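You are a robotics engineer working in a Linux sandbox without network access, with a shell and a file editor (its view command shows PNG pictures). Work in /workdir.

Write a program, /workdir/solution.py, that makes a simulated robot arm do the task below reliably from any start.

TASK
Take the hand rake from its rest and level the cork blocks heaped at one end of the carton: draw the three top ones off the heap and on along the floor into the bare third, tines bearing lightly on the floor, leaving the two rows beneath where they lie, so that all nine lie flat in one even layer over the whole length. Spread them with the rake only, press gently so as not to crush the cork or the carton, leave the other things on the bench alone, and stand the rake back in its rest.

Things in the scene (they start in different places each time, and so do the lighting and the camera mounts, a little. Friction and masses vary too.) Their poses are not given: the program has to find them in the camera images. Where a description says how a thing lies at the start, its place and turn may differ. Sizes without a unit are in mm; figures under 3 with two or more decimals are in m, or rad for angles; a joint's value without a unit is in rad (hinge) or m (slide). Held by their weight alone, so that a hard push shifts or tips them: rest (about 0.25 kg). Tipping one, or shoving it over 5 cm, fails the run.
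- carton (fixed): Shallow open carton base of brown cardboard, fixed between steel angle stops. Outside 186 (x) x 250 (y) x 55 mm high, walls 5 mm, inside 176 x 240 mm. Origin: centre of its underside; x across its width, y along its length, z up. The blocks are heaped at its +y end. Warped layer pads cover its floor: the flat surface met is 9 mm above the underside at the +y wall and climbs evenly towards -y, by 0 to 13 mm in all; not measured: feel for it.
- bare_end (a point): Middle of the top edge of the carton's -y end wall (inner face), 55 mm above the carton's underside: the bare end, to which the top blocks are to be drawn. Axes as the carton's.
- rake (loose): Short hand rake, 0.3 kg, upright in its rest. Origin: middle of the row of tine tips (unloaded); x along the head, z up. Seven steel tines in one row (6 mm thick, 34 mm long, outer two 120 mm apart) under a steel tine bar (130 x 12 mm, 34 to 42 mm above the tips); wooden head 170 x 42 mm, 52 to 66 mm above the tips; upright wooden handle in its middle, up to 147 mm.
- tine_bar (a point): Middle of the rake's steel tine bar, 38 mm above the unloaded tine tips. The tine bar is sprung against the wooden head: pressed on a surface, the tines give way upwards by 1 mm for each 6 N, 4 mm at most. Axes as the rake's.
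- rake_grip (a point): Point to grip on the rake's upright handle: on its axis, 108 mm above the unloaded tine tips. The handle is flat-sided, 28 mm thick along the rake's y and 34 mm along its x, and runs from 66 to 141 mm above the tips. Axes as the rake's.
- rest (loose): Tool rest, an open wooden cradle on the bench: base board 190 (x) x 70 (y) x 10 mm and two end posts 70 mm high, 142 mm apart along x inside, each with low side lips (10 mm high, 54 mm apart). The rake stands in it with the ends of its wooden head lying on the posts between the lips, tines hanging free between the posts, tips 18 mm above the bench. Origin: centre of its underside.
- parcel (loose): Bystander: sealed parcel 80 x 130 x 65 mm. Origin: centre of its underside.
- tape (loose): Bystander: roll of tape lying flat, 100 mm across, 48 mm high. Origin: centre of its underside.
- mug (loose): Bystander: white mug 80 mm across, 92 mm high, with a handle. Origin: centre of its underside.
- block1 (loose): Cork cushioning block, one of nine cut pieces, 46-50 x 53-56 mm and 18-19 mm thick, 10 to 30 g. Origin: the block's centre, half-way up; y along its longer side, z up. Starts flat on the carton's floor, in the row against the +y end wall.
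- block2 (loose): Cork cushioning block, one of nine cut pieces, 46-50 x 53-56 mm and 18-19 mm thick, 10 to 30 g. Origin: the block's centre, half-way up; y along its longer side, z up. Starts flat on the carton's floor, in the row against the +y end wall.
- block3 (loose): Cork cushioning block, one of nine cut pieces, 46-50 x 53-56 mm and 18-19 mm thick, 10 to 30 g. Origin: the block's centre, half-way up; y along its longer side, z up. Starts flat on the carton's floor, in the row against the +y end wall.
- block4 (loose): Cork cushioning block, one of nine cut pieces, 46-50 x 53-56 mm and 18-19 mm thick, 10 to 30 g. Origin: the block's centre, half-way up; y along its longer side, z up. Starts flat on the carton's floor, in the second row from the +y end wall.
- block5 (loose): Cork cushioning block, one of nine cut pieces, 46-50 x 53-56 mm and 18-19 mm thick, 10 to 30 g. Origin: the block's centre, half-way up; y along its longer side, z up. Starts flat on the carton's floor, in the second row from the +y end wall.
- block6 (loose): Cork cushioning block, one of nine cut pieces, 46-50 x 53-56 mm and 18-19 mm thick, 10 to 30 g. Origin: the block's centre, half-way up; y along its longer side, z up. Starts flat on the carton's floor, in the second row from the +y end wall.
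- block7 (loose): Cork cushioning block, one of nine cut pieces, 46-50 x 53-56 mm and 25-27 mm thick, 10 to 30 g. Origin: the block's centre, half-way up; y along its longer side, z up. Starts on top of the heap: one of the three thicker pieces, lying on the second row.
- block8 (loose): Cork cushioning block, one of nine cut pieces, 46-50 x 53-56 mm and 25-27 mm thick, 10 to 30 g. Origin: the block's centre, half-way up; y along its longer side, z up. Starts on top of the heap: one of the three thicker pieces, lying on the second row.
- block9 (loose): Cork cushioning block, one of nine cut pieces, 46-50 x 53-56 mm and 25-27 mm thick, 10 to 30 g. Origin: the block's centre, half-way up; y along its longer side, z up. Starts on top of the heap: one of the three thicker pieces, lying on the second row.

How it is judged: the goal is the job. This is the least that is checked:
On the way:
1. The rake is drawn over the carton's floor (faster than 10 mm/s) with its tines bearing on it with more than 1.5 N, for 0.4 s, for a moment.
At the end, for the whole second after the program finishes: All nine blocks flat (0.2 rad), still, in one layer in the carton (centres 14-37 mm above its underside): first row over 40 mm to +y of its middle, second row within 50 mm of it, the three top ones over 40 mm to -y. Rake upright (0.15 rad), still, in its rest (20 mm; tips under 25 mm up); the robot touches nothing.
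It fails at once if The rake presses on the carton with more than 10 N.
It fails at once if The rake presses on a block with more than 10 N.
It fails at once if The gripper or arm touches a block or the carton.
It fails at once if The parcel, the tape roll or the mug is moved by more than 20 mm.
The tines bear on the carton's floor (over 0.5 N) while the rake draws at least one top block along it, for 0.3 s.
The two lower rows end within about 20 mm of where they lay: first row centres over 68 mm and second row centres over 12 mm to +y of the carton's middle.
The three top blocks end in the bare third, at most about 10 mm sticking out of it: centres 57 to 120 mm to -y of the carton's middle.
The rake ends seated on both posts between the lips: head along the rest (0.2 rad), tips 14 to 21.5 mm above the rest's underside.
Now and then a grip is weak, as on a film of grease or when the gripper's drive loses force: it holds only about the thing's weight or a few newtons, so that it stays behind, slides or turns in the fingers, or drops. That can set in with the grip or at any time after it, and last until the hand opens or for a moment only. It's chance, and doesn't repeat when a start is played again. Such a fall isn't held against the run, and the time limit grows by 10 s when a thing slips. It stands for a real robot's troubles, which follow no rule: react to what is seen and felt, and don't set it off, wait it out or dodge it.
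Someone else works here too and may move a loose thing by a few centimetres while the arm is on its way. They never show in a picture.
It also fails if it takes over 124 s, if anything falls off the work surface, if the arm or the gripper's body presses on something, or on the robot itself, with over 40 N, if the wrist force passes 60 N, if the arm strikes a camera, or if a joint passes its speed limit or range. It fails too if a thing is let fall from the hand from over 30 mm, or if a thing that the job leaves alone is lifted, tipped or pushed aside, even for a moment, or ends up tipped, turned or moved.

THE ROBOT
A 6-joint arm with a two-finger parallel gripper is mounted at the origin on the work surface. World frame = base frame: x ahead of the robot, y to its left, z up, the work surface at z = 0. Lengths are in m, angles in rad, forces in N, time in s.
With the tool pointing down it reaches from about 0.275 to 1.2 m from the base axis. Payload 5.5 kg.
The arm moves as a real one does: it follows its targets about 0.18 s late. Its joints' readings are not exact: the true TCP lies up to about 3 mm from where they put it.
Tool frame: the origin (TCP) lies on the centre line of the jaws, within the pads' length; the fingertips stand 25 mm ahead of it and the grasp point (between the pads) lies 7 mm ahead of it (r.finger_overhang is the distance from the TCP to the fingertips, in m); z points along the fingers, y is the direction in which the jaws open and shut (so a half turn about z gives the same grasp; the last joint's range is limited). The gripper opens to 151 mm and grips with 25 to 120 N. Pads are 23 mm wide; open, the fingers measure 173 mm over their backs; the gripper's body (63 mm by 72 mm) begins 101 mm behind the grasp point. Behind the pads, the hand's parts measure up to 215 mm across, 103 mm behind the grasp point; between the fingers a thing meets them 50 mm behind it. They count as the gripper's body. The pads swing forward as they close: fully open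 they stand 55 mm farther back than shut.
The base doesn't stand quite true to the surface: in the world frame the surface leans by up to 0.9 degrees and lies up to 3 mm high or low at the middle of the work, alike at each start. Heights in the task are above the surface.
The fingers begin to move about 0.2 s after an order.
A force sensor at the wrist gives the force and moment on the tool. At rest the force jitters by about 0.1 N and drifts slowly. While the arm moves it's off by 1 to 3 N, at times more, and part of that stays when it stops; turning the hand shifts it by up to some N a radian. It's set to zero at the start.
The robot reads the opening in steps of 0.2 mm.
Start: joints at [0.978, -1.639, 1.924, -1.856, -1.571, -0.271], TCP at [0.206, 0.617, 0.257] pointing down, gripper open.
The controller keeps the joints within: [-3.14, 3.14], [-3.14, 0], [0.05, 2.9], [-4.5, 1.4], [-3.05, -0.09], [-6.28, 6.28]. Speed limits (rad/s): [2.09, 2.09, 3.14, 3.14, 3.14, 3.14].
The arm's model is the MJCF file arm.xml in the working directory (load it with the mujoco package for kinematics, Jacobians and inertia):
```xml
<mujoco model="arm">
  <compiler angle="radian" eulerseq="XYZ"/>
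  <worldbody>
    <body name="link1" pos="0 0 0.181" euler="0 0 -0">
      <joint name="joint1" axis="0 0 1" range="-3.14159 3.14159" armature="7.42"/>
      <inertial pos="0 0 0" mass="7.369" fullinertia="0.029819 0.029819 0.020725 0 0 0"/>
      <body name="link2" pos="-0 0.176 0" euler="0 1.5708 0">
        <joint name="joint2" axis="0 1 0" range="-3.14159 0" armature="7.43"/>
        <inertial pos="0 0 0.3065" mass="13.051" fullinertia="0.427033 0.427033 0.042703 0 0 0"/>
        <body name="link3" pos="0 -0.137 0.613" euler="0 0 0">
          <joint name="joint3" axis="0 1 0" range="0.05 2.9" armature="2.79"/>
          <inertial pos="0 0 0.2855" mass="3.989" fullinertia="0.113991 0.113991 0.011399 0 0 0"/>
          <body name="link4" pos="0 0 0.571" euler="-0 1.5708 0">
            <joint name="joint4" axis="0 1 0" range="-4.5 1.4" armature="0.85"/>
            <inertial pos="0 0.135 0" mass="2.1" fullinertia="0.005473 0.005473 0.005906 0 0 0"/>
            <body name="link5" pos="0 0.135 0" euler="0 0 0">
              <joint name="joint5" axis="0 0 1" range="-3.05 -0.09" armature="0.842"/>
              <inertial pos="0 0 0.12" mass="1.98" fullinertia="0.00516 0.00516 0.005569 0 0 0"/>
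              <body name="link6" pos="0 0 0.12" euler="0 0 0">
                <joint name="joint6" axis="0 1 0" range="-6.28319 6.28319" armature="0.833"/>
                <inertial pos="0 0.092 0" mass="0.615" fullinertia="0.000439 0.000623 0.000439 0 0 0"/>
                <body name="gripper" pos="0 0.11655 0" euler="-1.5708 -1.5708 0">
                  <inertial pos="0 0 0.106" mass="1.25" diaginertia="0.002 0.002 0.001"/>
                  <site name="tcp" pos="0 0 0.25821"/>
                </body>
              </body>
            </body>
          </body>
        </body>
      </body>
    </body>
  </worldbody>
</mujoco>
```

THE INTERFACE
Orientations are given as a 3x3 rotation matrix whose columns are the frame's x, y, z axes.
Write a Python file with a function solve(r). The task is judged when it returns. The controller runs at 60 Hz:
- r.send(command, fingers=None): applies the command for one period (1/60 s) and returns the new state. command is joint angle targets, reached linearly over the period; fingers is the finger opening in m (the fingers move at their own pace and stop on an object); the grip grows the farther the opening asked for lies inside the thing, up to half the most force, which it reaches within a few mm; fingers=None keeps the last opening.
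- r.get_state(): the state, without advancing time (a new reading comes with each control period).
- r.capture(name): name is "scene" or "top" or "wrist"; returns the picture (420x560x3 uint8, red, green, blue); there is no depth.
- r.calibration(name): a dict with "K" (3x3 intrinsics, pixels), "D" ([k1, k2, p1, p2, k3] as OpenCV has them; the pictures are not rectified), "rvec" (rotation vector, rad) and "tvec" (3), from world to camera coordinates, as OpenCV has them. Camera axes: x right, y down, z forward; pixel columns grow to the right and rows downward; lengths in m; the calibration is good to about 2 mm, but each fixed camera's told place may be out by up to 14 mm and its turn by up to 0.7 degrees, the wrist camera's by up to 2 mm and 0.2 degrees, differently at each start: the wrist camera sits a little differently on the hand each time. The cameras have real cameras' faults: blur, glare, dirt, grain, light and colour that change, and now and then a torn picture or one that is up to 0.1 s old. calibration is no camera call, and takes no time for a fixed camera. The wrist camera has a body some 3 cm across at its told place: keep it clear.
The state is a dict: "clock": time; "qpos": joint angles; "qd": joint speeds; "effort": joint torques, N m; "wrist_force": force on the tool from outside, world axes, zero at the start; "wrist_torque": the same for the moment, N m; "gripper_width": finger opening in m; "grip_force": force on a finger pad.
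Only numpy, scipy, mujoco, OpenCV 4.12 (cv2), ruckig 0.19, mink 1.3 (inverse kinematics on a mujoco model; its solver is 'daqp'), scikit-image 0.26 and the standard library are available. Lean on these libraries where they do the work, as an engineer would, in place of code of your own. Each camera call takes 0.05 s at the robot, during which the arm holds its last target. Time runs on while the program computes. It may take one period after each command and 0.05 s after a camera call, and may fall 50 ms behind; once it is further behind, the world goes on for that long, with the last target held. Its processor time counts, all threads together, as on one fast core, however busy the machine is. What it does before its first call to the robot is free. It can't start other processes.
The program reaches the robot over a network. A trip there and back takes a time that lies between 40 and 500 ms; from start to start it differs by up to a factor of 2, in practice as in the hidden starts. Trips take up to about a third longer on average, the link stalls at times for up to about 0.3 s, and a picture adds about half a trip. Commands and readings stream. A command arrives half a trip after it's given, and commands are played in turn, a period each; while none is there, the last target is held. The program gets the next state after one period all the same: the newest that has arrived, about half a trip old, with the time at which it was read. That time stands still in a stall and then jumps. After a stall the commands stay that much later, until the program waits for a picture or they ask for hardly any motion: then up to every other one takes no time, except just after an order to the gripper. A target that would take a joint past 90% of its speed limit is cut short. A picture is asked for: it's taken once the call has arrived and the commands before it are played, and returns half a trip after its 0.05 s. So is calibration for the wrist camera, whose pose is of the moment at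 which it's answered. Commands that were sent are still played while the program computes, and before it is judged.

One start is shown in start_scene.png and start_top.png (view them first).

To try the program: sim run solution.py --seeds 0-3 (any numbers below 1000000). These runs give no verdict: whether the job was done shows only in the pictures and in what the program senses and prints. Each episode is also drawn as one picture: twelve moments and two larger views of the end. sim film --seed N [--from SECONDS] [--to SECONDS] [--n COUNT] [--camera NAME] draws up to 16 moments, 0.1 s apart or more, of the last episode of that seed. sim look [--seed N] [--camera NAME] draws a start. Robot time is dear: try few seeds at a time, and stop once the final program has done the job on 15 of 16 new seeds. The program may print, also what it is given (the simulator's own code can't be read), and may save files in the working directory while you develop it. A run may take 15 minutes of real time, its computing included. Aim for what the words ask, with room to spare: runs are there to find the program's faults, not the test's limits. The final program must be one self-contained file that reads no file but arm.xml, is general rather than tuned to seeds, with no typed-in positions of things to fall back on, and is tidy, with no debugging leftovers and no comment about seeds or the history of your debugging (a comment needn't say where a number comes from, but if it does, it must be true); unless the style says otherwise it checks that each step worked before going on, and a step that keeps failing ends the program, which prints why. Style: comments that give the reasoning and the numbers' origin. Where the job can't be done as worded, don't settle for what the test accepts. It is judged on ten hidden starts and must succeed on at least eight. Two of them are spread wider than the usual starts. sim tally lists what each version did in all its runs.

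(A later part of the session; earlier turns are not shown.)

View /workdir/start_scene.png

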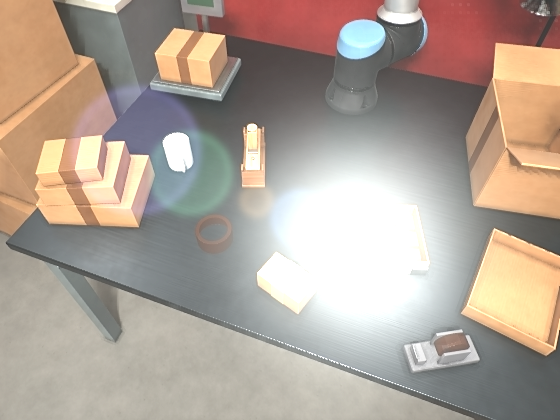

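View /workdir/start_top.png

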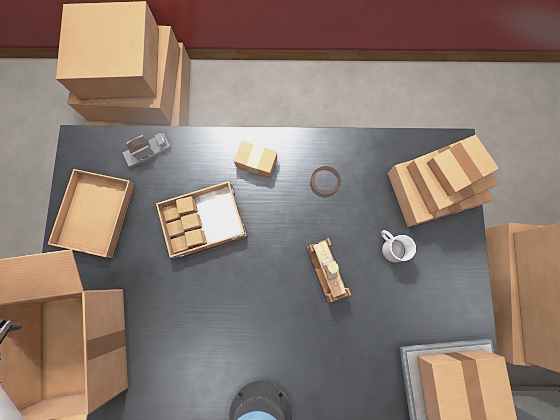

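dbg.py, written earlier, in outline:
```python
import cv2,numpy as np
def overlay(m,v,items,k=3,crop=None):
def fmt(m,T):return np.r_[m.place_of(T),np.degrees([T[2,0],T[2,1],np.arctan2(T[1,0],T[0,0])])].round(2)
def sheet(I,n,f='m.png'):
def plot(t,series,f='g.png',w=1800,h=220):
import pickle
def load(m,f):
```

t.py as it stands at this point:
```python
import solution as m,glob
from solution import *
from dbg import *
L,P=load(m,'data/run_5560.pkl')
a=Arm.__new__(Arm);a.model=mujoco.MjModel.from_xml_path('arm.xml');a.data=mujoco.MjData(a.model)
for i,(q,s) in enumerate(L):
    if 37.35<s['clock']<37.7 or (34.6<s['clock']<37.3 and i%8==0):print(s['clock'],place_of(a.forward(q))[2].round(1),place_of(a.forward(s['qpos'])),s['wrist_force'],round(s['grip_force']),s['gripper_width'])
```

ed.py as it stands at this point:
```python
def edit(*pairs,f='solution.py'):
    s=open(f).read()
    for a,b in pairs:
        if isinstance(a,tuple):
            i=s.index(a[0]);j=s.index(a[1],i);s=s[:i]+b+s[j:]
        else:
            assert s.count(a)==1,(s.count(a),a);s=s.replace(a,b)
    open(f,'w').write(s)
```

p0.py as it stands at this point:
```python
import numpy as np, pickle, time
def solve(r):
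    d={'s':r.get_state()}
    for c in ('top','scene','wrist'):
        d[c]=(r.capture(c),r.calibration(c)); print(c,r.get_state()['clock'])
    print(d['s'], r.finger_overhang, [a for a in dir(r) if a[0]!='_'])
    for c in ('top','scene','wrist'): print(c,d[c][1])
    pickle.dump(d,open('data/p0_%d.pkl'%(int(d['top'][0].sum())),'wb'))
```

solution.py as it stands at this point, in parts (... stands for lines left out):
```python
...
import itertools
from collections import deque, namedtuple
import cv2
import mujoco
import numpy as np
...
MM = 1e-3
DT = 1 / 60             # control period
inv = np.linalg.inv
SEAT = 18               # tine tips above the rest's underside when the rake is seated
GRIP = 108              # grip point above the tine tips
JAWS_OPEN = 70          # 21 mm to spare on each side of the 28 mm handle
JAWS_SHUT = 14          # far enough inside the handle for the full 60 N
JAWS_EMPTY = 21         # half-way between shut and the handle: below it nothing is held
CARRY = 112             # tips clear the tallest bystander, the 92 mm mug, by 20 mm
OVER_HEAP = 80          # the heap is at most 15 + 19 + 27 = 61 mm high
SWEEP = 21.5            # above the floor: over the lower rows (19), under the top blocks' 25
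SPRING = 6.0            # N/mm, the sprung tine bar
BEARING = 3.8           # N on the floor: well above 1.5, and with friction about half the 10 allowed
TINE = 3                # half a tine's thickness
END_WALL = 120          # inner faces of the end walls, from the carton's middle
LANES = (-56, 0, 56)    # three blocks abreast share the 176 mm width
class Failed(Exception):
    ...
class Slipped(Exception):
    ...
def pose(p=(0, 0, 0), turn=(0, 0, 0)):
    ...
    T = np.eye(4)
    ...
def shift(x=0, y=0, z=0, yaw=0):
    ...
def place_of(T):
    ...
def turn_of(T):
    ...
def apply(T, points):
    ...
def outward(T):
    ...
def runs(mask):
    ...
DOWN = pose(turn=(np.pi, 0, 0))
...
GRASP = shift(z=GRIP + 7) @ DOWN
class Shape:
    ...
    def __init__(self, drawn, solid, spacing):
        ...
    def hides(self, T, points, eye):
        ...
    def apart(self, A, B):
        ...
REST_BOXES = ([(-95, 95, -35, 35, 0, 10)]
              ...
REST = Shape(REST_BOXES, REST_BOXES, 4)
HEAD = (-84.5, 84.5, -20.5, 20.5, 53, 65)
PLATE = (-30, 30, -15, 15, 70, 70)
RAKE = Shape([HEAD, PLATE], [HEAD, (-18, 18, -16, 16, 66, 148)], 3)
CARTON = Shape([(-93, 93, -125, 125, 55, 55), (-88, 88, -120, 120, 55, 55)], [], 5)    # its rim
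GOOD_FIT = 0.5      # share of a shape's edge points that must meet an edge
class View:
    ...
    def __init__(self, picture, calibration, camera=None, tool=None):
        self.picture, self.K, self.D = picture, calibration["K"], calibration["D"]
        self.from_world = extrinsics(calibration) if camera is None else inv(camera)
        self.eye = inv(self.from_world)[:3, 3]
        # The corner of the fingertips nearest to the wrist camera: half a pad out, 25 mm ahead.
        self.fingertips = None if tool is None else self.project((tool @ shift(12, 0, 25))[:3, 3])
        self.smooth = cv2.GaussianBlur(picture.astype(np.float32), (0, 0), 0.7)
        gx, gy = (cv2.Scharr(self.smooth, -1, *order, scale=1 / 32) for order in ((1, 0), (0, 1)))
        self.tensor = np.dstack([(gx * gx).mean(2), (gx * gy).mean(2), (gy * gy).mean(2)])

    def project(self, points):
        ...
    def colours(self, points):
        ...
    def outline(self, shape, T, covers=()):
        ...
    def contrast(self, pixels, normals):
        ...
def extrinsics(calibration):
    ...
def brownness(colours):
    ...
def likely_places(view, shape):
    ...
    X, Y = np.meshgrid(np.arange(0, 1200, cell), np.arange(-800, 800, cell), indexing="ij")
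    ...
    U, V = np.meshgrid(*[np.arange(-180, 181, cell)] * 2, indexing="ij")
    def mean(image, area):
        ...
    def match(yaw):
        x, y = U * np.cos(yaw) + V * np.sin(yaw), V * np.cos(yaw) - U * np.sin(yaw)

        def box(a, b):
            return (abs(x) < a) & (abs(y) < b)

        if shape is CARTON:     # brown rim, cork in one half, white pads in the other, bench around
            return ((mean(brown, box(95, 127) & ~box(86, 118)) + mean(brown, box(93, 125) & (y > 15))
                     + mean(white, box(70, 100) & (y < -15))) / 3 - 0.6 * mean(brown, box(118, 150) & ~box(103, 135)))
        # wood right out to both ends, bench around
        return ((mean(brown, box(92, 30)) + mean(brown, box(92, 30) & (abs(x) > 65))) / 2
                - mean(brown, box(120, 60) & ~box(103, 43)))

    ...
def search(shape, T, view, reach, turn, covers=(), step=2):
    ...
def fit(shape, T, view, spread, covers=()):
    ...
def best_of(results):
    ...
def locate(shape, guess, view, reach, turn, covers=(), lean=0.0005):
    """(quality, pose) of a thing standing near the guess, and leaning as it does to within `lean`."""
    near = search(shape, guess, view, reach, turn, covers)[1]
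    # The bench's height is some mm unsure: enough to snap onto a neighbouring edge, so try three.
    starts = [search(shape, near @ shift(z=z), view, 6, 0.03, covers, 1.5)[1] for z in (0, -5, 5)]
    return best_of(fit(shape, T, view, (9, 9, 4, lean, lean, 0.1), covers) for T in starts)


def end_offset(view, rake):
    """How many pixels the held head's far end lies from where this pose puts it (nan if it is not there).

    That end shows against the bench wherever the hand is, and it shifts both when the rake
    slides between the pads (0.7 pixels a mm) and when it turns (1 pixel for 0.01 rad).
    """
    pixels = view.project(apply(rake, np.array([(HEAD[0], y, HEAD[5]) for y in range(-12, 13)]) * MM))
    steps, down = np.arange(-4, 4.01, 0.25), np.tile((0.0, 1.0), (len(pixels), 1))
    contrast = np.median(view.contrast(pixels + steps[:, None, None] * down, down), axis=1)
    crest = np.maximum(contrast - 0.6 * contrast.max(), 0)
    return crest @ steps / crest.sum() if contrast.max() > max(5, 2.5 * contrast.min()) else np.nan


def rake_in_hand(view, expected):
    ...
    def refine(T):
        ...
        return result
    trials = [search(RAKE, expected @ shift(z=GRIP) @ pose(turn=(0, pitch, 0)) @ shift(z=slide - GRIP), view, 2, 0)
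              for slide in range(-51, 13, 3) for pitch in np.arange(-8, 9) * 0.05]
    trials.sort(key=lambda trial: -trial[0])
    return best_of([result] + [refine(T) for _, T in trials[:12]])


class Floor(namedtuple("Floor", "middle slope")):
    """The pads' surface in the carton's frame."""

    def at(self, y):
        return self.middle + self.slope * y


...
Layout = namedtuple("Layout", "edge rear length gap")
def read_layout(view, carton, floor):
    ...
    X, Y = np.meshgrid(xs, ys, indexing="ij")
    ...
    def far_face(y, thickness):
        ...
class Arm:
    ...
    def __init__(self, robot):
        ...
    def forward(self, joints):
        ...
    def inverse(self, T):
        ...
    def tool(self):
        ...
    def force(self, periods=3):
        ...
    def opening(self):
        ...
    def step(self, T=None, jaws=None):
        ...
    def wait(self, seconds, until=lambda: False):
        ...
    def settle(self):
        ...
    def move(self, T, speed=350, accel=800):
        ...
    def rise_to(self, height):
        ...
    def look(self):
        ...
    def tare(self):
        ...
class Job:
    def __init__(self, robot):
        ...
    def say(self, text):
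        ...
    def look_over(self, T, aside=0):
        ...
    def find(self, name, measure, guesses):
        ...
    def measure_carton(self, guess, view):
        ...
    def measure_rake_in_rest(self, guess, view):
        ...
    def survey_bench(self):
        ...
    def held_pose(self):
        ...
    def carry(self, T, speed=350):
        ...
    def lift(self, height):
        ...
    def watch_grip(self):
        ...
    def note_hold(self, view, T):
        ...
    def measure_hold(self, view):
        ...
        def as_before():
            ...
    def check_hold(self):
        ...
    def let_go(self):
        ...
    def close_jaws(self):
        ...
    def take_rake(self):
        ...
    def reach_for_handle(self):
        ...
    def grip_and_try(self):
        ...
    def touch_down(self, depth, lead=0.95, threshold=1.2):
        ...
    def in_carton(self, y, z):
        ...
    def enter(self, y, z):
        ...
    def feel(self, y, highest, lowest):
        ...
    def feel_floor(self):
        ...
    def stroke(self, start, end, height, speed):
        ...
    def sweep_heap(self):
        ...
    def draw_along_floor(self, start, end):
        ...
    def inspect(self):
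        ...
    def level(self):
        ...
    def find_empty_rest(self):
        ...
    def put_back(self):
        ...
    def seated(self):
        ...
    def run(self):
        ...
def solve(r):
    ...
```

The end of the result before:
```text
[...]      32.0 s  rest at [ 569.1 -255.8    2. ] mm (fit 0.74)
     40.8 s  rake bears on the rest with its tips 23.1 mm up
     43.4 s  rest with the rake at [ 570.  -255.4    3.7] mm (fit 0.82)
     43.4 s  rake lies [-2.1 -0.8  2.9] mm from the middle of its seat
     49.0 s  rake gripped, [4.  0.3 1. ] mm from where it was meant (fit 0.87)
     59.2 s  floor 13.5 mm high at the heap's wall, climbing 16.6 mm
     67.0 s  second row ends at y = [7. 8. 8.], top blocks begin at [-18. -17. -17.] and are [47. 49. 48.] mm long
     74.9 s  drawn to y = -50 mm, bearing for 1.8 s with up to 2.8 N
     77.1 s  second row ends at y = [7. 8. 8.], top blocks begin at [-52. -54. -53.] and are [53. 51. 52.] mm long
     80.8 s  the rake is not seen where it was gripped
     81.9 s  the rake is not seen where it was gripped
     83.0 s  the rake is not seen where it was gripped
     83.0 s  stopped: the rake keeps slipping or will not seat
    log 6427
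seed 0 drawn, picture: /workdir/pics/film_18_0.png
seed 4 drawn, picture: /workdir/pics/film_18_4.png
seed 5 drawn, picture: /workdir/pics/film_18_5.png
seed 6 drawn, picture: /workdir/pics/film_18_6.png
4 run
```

```bash
cd /workdir; cat > t.py <<'E'
import solution as m,glob
from solution import *
from dbg import *
I=[]
for f,sel in(('2510',[0]),('6427',[0,1,2,3,-7,-5,-4,-3,-1])):
    L,P=load(m,f'data/run_{f}.pkl');J=[]
    for p in P:
        if p['who'].startswith('grip') or p['hold'] is not None:
            E=p['tool']@inv(GRASP);q,T=fit(RAKE,E,p['v'],(1.5, 2, 4, 0.001, 0.001, 0.01));print(f,p['t'],p['who'],round(q,2),fmt(m,inv(E)@T),round(end_offset(p['v'],T),2),round(end_offset(p['v'],E),2))
            J.append(overlay(m,p['v'],[(RAKE,E)],4,(380,940)))
    I+=[J[i] for i in sel]
sheet(I,5)
L,P=load(m,'data/run_5560.pkl')
a=Arm.__new__(Arm);a.model=mujoco.MjModel.from_xml_path('arm.xml');a.data=mujoco.MjData(a.model)
for i,(q,s) in enumerate(L):
    if 16.8<s['clock'] and i%3==0:print(s['clock'],place_of(a.forward(q))[2].round(1),place_of(a.forward(s['qpos'])),s['wrist_force'],round(s['grip_force'],1),round(s['gripper_width']*1e3,2))
L,P=load(m,'data/run_3621.pkl')
for p in P[:2]:print([(round(float(s),2),place_of(T)[:2]) for s,T in likely_places(p['v'],REST)])
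E
python t.py; sim film --seed 0 --from 16.6 --to 19.6 --n 12 --camera wrist
```

View /workdir/m.png

View /workdir/pics/film_18_0.png

```text
2510 16.675 grip_and_try<take_rake 0.52 [ 0.8   0.54  0.45  0.   -0.   -0.18] nan nan
2510 30.625 grip_and_try<take_rake 0.53 [ 0.92  0.62 -0.16  0.   -0.   -0.12] nan nan
2510 44.75 grip_and_try<take_rake 0.54 [ 0.9   0.49 -0.72  0.   -0.   -0.11] nan nan
2510 58.5833 grip_and_try<take_rake 0.51 [ 0.92  0.49 -0.66  0.   -0.   -0.07] nan nan
6427 14.4667 grip_and_try<take_rake 0.71 [ 1.07  0.09  3.4  -0.   -0.   -0.12] -3.12 -1.87
6427 18.4917 check_hold<enter 0.71 [ 1.05  0.09  2.64 -0.   -0.   -0.12] -3.73 -3.46
6427 18.9 measure_hold<check_hold 0.77 [ 0.91  0.07  2.7   0.   -0.   -0.14] -3.78 -3.45
6427 21.5417 find_empty_rest<put_back 0.79 [ 1.14  0.2   0.59  0.01  0.   -0.17] -1.01 -1.77
6427 21.975 measure_hold<find_empty_rest 0.79 [ 1.23  0.23  0.03  0.01  0.   -0.18] -0.58 -1.85
6427 23.9667 put_back<run 0.75 [ 0.8   0.35 -0.83  0.01  0.    0.04] -0.41 -1.79
6427 31.6 find_empty_rest<put_back 0.35 [ 1.24  0.28  4.1   0.   -0.   -0.38] nan nan
6427 32.0333 measure_hold<find_empty_rest 0.5 [ 1.37  0.31  3.09  0.   -0.   -0.4 ] nan nan
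6427 34.3167 put_back<run 0.5 [ 1.05  0.4   1.45  0.   -0.   -0.2 ] nan nan
6427 49.05 grip_and_try<take_rake 0.71 [ 0.83  0.26  1.82  0.   -0.   -0.12] -3.0 -2.62
6427 52.9833 check_hold<enter 0.76 [ 0.7   0.26  1.55  0.   -0.   -0.13] -3.5 -3.32
6427 59.225 check_hold<feel_floor 0.58 [ 0.44  0.05 -0.95  0.   -0.   -0.08] -2.32 -3.29
6427 61.95 check_hold<enter 0.75 [ 1.13 -0.17  3.02  0.    0.    0.09] -3.33 -2.59
6427 67.0167 check_hold<inspect 0.65 [ 1.06  0.   -0.22  0.01  0.   -0.18] -1.02 -2.25
6427 68.8667 check_hold<enter 0.6 [ 1.19  0.03  1.88  0.   -0.   -0.3 ] -3.37 -3.34
6427 77.0833 check_hold<inspect 0.65 [ 1.04  0.    0.27  0.01 -0.   -0.09] -1.58 -2.42
6427 80.3833 find_empty_rest<put_back 0.73 [ 1.19  0.3   2.94  0.   -0.   -0.22] nan nan
6427 80.8083 measure_hold<find_empty_rest 0.73 [ 1.24  0.31  2.84 -0.   -0.   -0.23] nan nan
6427 81.45 find_empty_rest<put_back 0.73 [ 1.21  0.32  3.16  0.   -0.   -0.26] nan nan
6427 81.8667 measure_hold<find_empty_rest 0.69 [ 1.24  0.28  3.11  0.   -0.   -0.19] nan nan
6427 82.5167 find_empty_rest<put_back 0.75 [ 1.21  0.33  3.28  0.   -0.   -0.26] nan nan
6427 82.975 measure_hold<find_empty_rest 0.71 [ 1.2   0.35  2.12  0.   -0.   -0.22] nan nan
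17.1083 145.2 [ 666.99 -233.86  144.66] [ 0.62 -0.8  -2.52] 49.2 26.79
17.175 145.5 [ 666.99 -233.85  144.66] [ 0.84 -0.49 -2.89] 27.6 27.36
17.225 146.2 [ 667.01 -233.86  144.68] [ 0.85 -0.73 -2.82] 26.4 27.36
17.275 148.5 [ 667.01 -233.87  144.68] [ 0.84 -0.5  -2.86] 26.2 27.36
17.325 152.6 [ 667.01 -233.88  144.7 ] [ 0.38 -0.55 -2.07] 25.4 27.36
17.375 158.6 [ 667.03 -233.89  144.72] [ 0.85 -0.77 -2.44] 25.3 27.36
17.425 166.2 [ 667.04 -233.89  144.73] [ 0.73 -0.77 -2.45] 25.3 27.36
17.475 175.2 [ 667.04 -233.89  144.73] [ 0.74 -0.51 -2.44] 25.3 27.36
17.525 184.8 [ 667.03 -233.88  144.75] [ 0.76 -0.53 -2.89] 25.3 27.36
17.575 194.6 [ 667.01 -233.87  144.86] [ 0.66 -0.66 -2.95] 25.3 27.36
17.625 203.8 [ 666.98 -233.85  145.13] [ 0.81 -0.57 -3.32] 25.3 27.36
17.65 212.0 [ 666.94 -233.83  145.4 ] [ 0.78 -0.65 -3.56] 25.3 27.36
17.725 218.6 [ 666.88 -233.79  147.41] [ 0.21 -0.54 -3.18] 24.9 27.36
17.775 223.3 [ 666.87 -233.79  150.05] [ 0.63 -0.55 -3.3 ] 22.8 27.36
17.8083 226.1 [ 666.85 -233.8   152.53] [ 0.73 -1.04 -2.97] 21.0 27.36
17.8667 227.3 [ 666.87 -233.81  158.46] [ 1.03 -0.44 -2.83] 17.4 27.36
17.9167 227.5 [ 666.93 -233.85  165.1 ] [ 1.01  0.03 -2.9 ] 23.2 26.79
17.975 227.6 [ 667.02 -233.9   174.23] [ 0.12 -0.08 -2.09] 25.9 26.22
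18.025 227.6 [ 667.14 -233.98  182.83] [ 0.02 -0.95 -2.51] 25.8 25.27
[(0.66, array([585., 340.])), (0.65, array([ 490., -195.])), (0.65, array([ 680., -470.]))]
[(0.65, array([740., 540.])), (0.6, array([660., 255.])), (0.53, array([795., -90.]))]
picture: /workdir/pics/part_0_0.png
```

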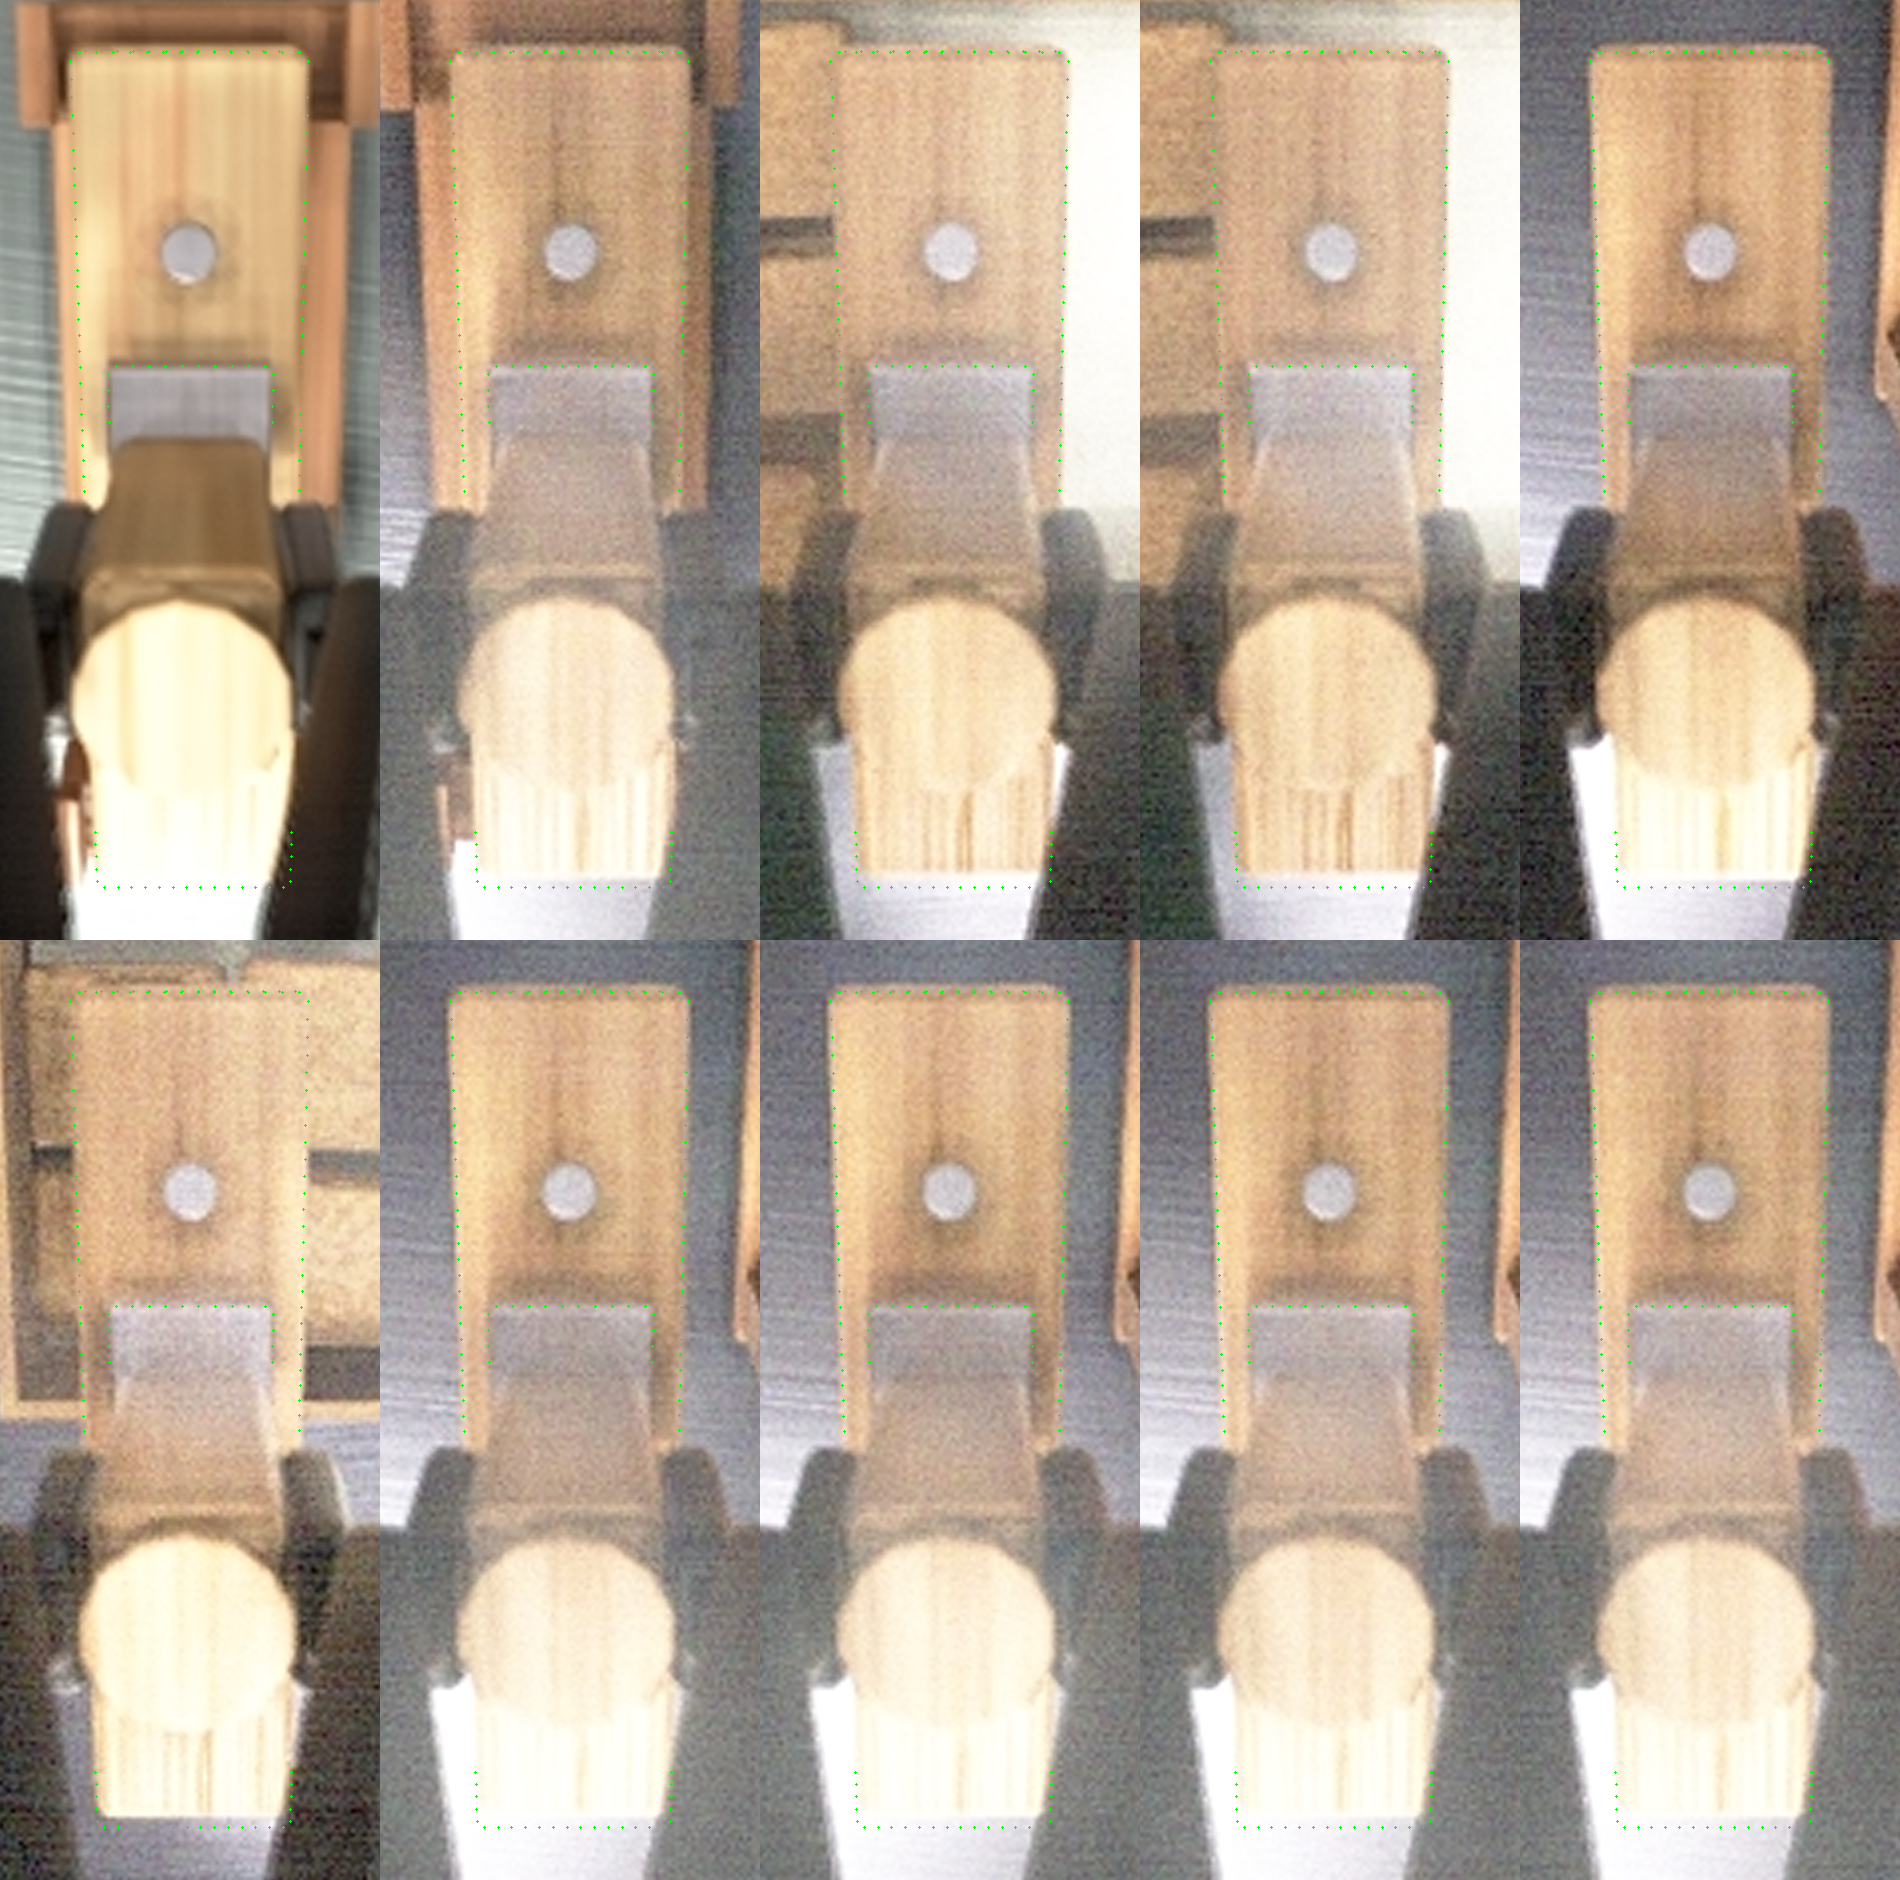

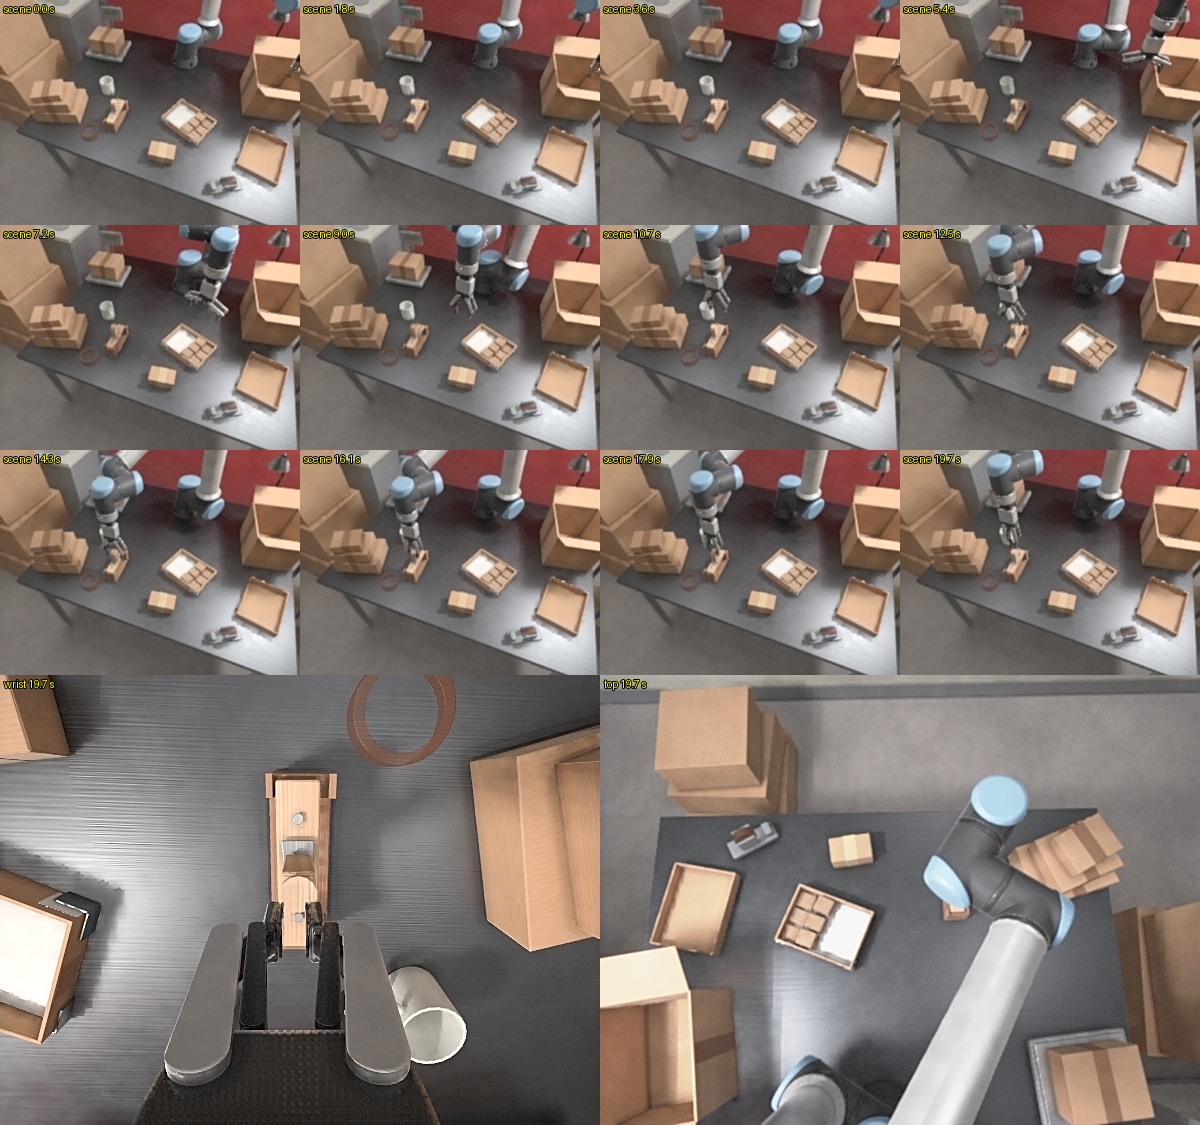

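```bash
cd /workdir; cat > p0.py <<'E'
import pickle
def solve(r):
    d={c:(r.capture(c),r.calibration(c)) for c in ('top','scene')}
    pickle.dump(d,open('data/p0_%d.pkl'%(int(d['top'][0].sum())),'wb'))
E
sim run p0.py --seeds 4-23 | tail -1
python - <<'E'
from ed import edit
edit((('def end_offset','class Floor'),'''class GripGauge:
    """Measures how the rake has moved between the pads, against a picture taken at the grip.

    Along the rake's centre line the camera sees some nine cross edges (ends, bolt, plate, handle,
    cap). Glare or a shadow may wipe out or add any one of them, so all are matched together.
    """

    # The centre line as seen from the camera, in (x, z) pieces: head, plate, handle, cap, far end.
    PIECES = (((88, 65), (60, 65)), ((59, 70), (17, 70)), ((17, 72), (17, 139)),
              ((20, 147), (-17, 147)), ((-72, 65), (-89, 65)))

    def __init__(self, view, rake):
        self.points = np.array([[(x, y, z) for y in range(-11, 12, 2)] for a, b in self.PIECES
                                for x, z in np.linspace(a, b, abs(a[0] - b[0]) + abs(a[1] - b[1]) // 3)]) * MM
        self.reference = self.edges(view, rake[None])[0]

    def edges(self, view, poses):
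        """For each pose, the colour steps along three strips of the centre line, as a unit vector."""
        world = self.points.reshape(-1, 3) @ poses[:, :3, :3].transpose(0, 2, 1) + poses[:, None, :3, 3]
        steps = cv2.remap(view.downward, view.project(world).astype(np.float32), None, cv2.INTER_LINEAR)
        steps = steps.reshape(len(poses), -1, 4, 3).mean(2)
        # Brightness and wood-to-grey steps; saturating, so that no one edge outvotes the others.
        steps = np.hstack([steps.mean(2), steps[..., 0] - steps[..., 2]])
        steps = steps * abs(steps) / (steps ** 2 + 25)
        return steps / (np.linalg.norm(steps, axis=1, keepdims=True) + 1e-6)

    def match(self, view, rake, shifts, slides, pitches):
        """(correlation, pose) of the best of these moves about the grip point."""
        poses = np.array([rake @ pose((x * MM, 0, (GRIP + z) * MM), (0, pitch, 0))
                          for x, z, pitch in itertools.product(shifts, slides, pitches)]) @ shift(z=-GRIP)
        scores = self.edges(view, poses) @ self.reference
        return scores.max(), poses[scores.argmax()]

    def measure(self, view, expected):
        """(correlation, pose) of the rake: the expected pose, unless another matches clearly better."""
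        unmoved = self.match(view, expected, [0], (-0.7, 0, 0.7), [0])[0]
        if unmoved > 0.75:
            return unmoved, expected
        _, T = self.match(view, expected, [0], np.arange(-48, 13, 2), np.arange(-10, 11) * 0.025)
        score, T = self.match(view, T, (-1, 0, 1), np.arange(-4, 5) * 0.5, np.arange(-3, 4) * 0.007)
        return (score, T) if score > unmoved + 0.12 else (unmoved, expected)


'''),
("        self.tensor = np","        self.downward = gy\n        self.tensor = np"),
('''        # wood right out to both ends, bench around
        return ((mean(brown, box(92, 30)) + mean(brown, box(92, 30) & (abs(x) > 65))) / 2
                - mean(brown, box(120, 60) & ~box(103, 43)))
''','''        # Wood right out to both ends (the rake's pale head may be burnt out to white) and bench on
        # each of the four sides, which rules out the walls and corners of boxes.
        around = box(125, 65) & ~box(105, 45)
        sides = [mean(brown, around & side) for side in (x > 105, x < -105, y > 45, y < -45)]
        return ((mean(brown + white, box(92, 28)) + mean(brown + white, box(92, 28) & (abs(x) > 68))
                 + np.minimum(2 * mean(brown, box(95, 35)), 1)) / 3 - (np.mean(sides, 0) + np.max(sides, 0)) / 2)
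'''))
E
cat > t_gauge.py <<'E'
import solution as m,glob,time
from solution import *
from dbg import *
for f in sorted(glob.glob('data/run*'))+[0]:
    L,P=load(m,f) if f else load_p2(m);g=None;o=[]
    for p in P:
        E=p['tool']@inv(GRASP)
        if p['who'].startswith(('grip','held')):g=GripGauge(p['v'],E);o.append('|')
        elif p['hold'] is not None:
            t=time.time();q,T=g.measure(p['v'],E);o.append('%.2f'%q+('' if T is E else str(fmt(m,inv(E)@T))));dt=time.time()-t
    print(f,*o,round(dt,2))
E
python t_gauge.py
cat > t_rough.py <<'E'
import solution as m,glob,time
from solution import *
from dbg import *
I=[]
for f in sorted(glob.glob('data/p0*')):
    d=pickle.load(open(f,'rb'));V=[View(*d[c]) for c in('top','scene')];im=V[0].picture[...,::-1].copy();o=[]
    for sh in(CARTON,REST):
        for k,v in enumerate(V):
            pl=likely_places(v,sh);o.append(np.array([s for s,_ in pl]))
            if k==0:
                for u in V[0].project(apply(pl[0][1],sh.points[::3])):cv2.circle(im,tuple(u.astype(int).tolist()),0,(0,255,0),-1)
            else:cv2.circle(im,tuple(V[0].project(pl[0][1][:3,3]+(0,0,.05)).astype(int).tolist()),4,(0,0,255),-1)
    print(*o);I.append(im[110:330,60:500])
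sheet(I,4)
E
python t_rough.py
```

View /workdir/m.png

```text
20 run
data/run_2303.pkl | 0.71 0.67 0.71 0.64 0.68 0.72 0.68 0.90 0.99 0.0
data/run_2510.pkl | | | | 0.0
data/run_3234.pkl | 0.69 0.71 0.67 0.66 0.91 0.91 0.86 | 0.71 0.73 0.69 0.77 0.82 0.73 0.81 0.90 0.87 0.0
data/run_3621.pkl 0.0
data/run_5560.pkl | 0.0
data/run_6427.pkl | 0.75 0.74 0.91 0.91 0.86 0.87[ 6.3   0.    0.18  2.86 -0.   -0.  ] 0.87[ 6.3   0.    0.18  2.86 -0.   -0.  ] 0.84[ 4.67  0.   -2.4   2.46 -0.    0.  ] | 0.74 0.76 0.85 0.86 0.80 0.83 0.90 0.89 0.90 0.90 0.90 0.91 0.0
[0.61 0.6  0.56] [0.71 0.66 0.49] [0.99 0.85 0.73] [0.79 0.7  0.59]
[0.95 0.49 0.49] [0.85 0.6  0.54] [1.   0.78 0.71] [0.81 0.8  0.75]
[0.78 0.6  0.56] [0.81 0.66 0.63] [0.97 0.77 0.73] [0.88 0.86 0.86]
[0.96 0.46 0.44] [0.72 0.65 0.6 ] [0.97 0.7  0.62] [0.84 0.83 0.8 ]
[0.83 0.51 0.49] [0.69 0.62 0.53] [0.95 0.68 0.66] [0.78 0.76 0.75]
[0.96 0.47 0.45] [0.59 0.55 0.54] [0.99 0.65 0.63] [0.92 0.82 0.81]
[0.95 0.65 0.54] [0.57 0.53 0.47] [0.99 0.79 0.61] [0.8  0.78 0.73]
[0.91 0.48 0.46] [0.69 0.51 0.44] [0.94 0.72 0.67] [0.78 0.75 0.7 ]
[0.98 0.57 0.47] [0.62 0.55 0.5 ] [0.99 0.87 0.74] [0.84 0.75 0.69]
[0.96 0.52 0.46] [0.62 0.59 0.42] [0.99 0.72 0.7 ] [0.79 0.79 0.77]
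[0.91 0.57 0.47] [0.58 0.45 0.42] [0.98 0.7  0.67] [0.63 0.63 0.62]
[0.99 0.46 0.46] [0.83 0.62 0.58] [0.98 0.75 0.64] [0.94 0.85 0.82]
[0.87 0.5  0.45] [0.6  0.57 0.56] [0.99 0.69 0.67] [0.89 0.84 0.8 ]
[0.93 0.44 0.41] [0.81 0.67 0.65] [1.   0.77 0.61] [0.89 0.76 0.76]
[0.98 0.65 0.61] [0.69 0.45 0.43] [0.99 0.7  0.67] [0.8  0.79 0.78]
[0.97 0.58 0.53] [0.81 0.5  0.44] [1.   0.92 0.74] [0.76 0.71 0.68]
[0.86 0.63 0.56] [0.52 0.49 0.45] [0.99 0.75 0.73] [0.84 0.65 0.65]
[0.94 0.61 0.48] [0.71 0.59 0.55] [0.99 0.75 0.65] [0.95 0.9  0.89]
[0.94 0.48 0.47] [0.79 0.69 0.66] [1.   0.74 0.67] [0.79 0.77 0.74]
[0.94 0.64 0.57] [0.77 0.62 0.57] [0.98 0.78 0.67] [0.82 0.72 0.7 ]
[0.93 0.46 0.42] [0.67 0.63 0.6 ] [0.93 0.77 0.64] [0.78 0.69 0.68]
[0.96 0.47 0.43] [0.82 0.61 0.58] [0.99 0.7  0.64] [0.87 0.78 0.78]
[0.94 0.63 0.46] [0.62 0.54 0.52] [0.93 0.76 0.67] [0.87 0.84 0.83]
[0.82 0.6  0.43] [0.66 0.65 0.45] [0.99 0.72 0.7 ] [0.81 0.67 0.58]
Traceback (most recent call last):
  File "/workdir/t_gauge.py", line 5, in <module>
    L,P=load(m,f) if f else load_p2(m);g=None;o=[]
                            ~~~~~~~^^^
  File "/workdir/dbg.py", line 36, in load_p2
    if not P:hold=m.inv(tool)@m.rake_in_hand(v,tool@m.inv(m.GRASP))[1]
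                              ^^^^^^^^^^^^^^
AttributeError: module 'solution' has no attribute 'rake_in_hand'
```

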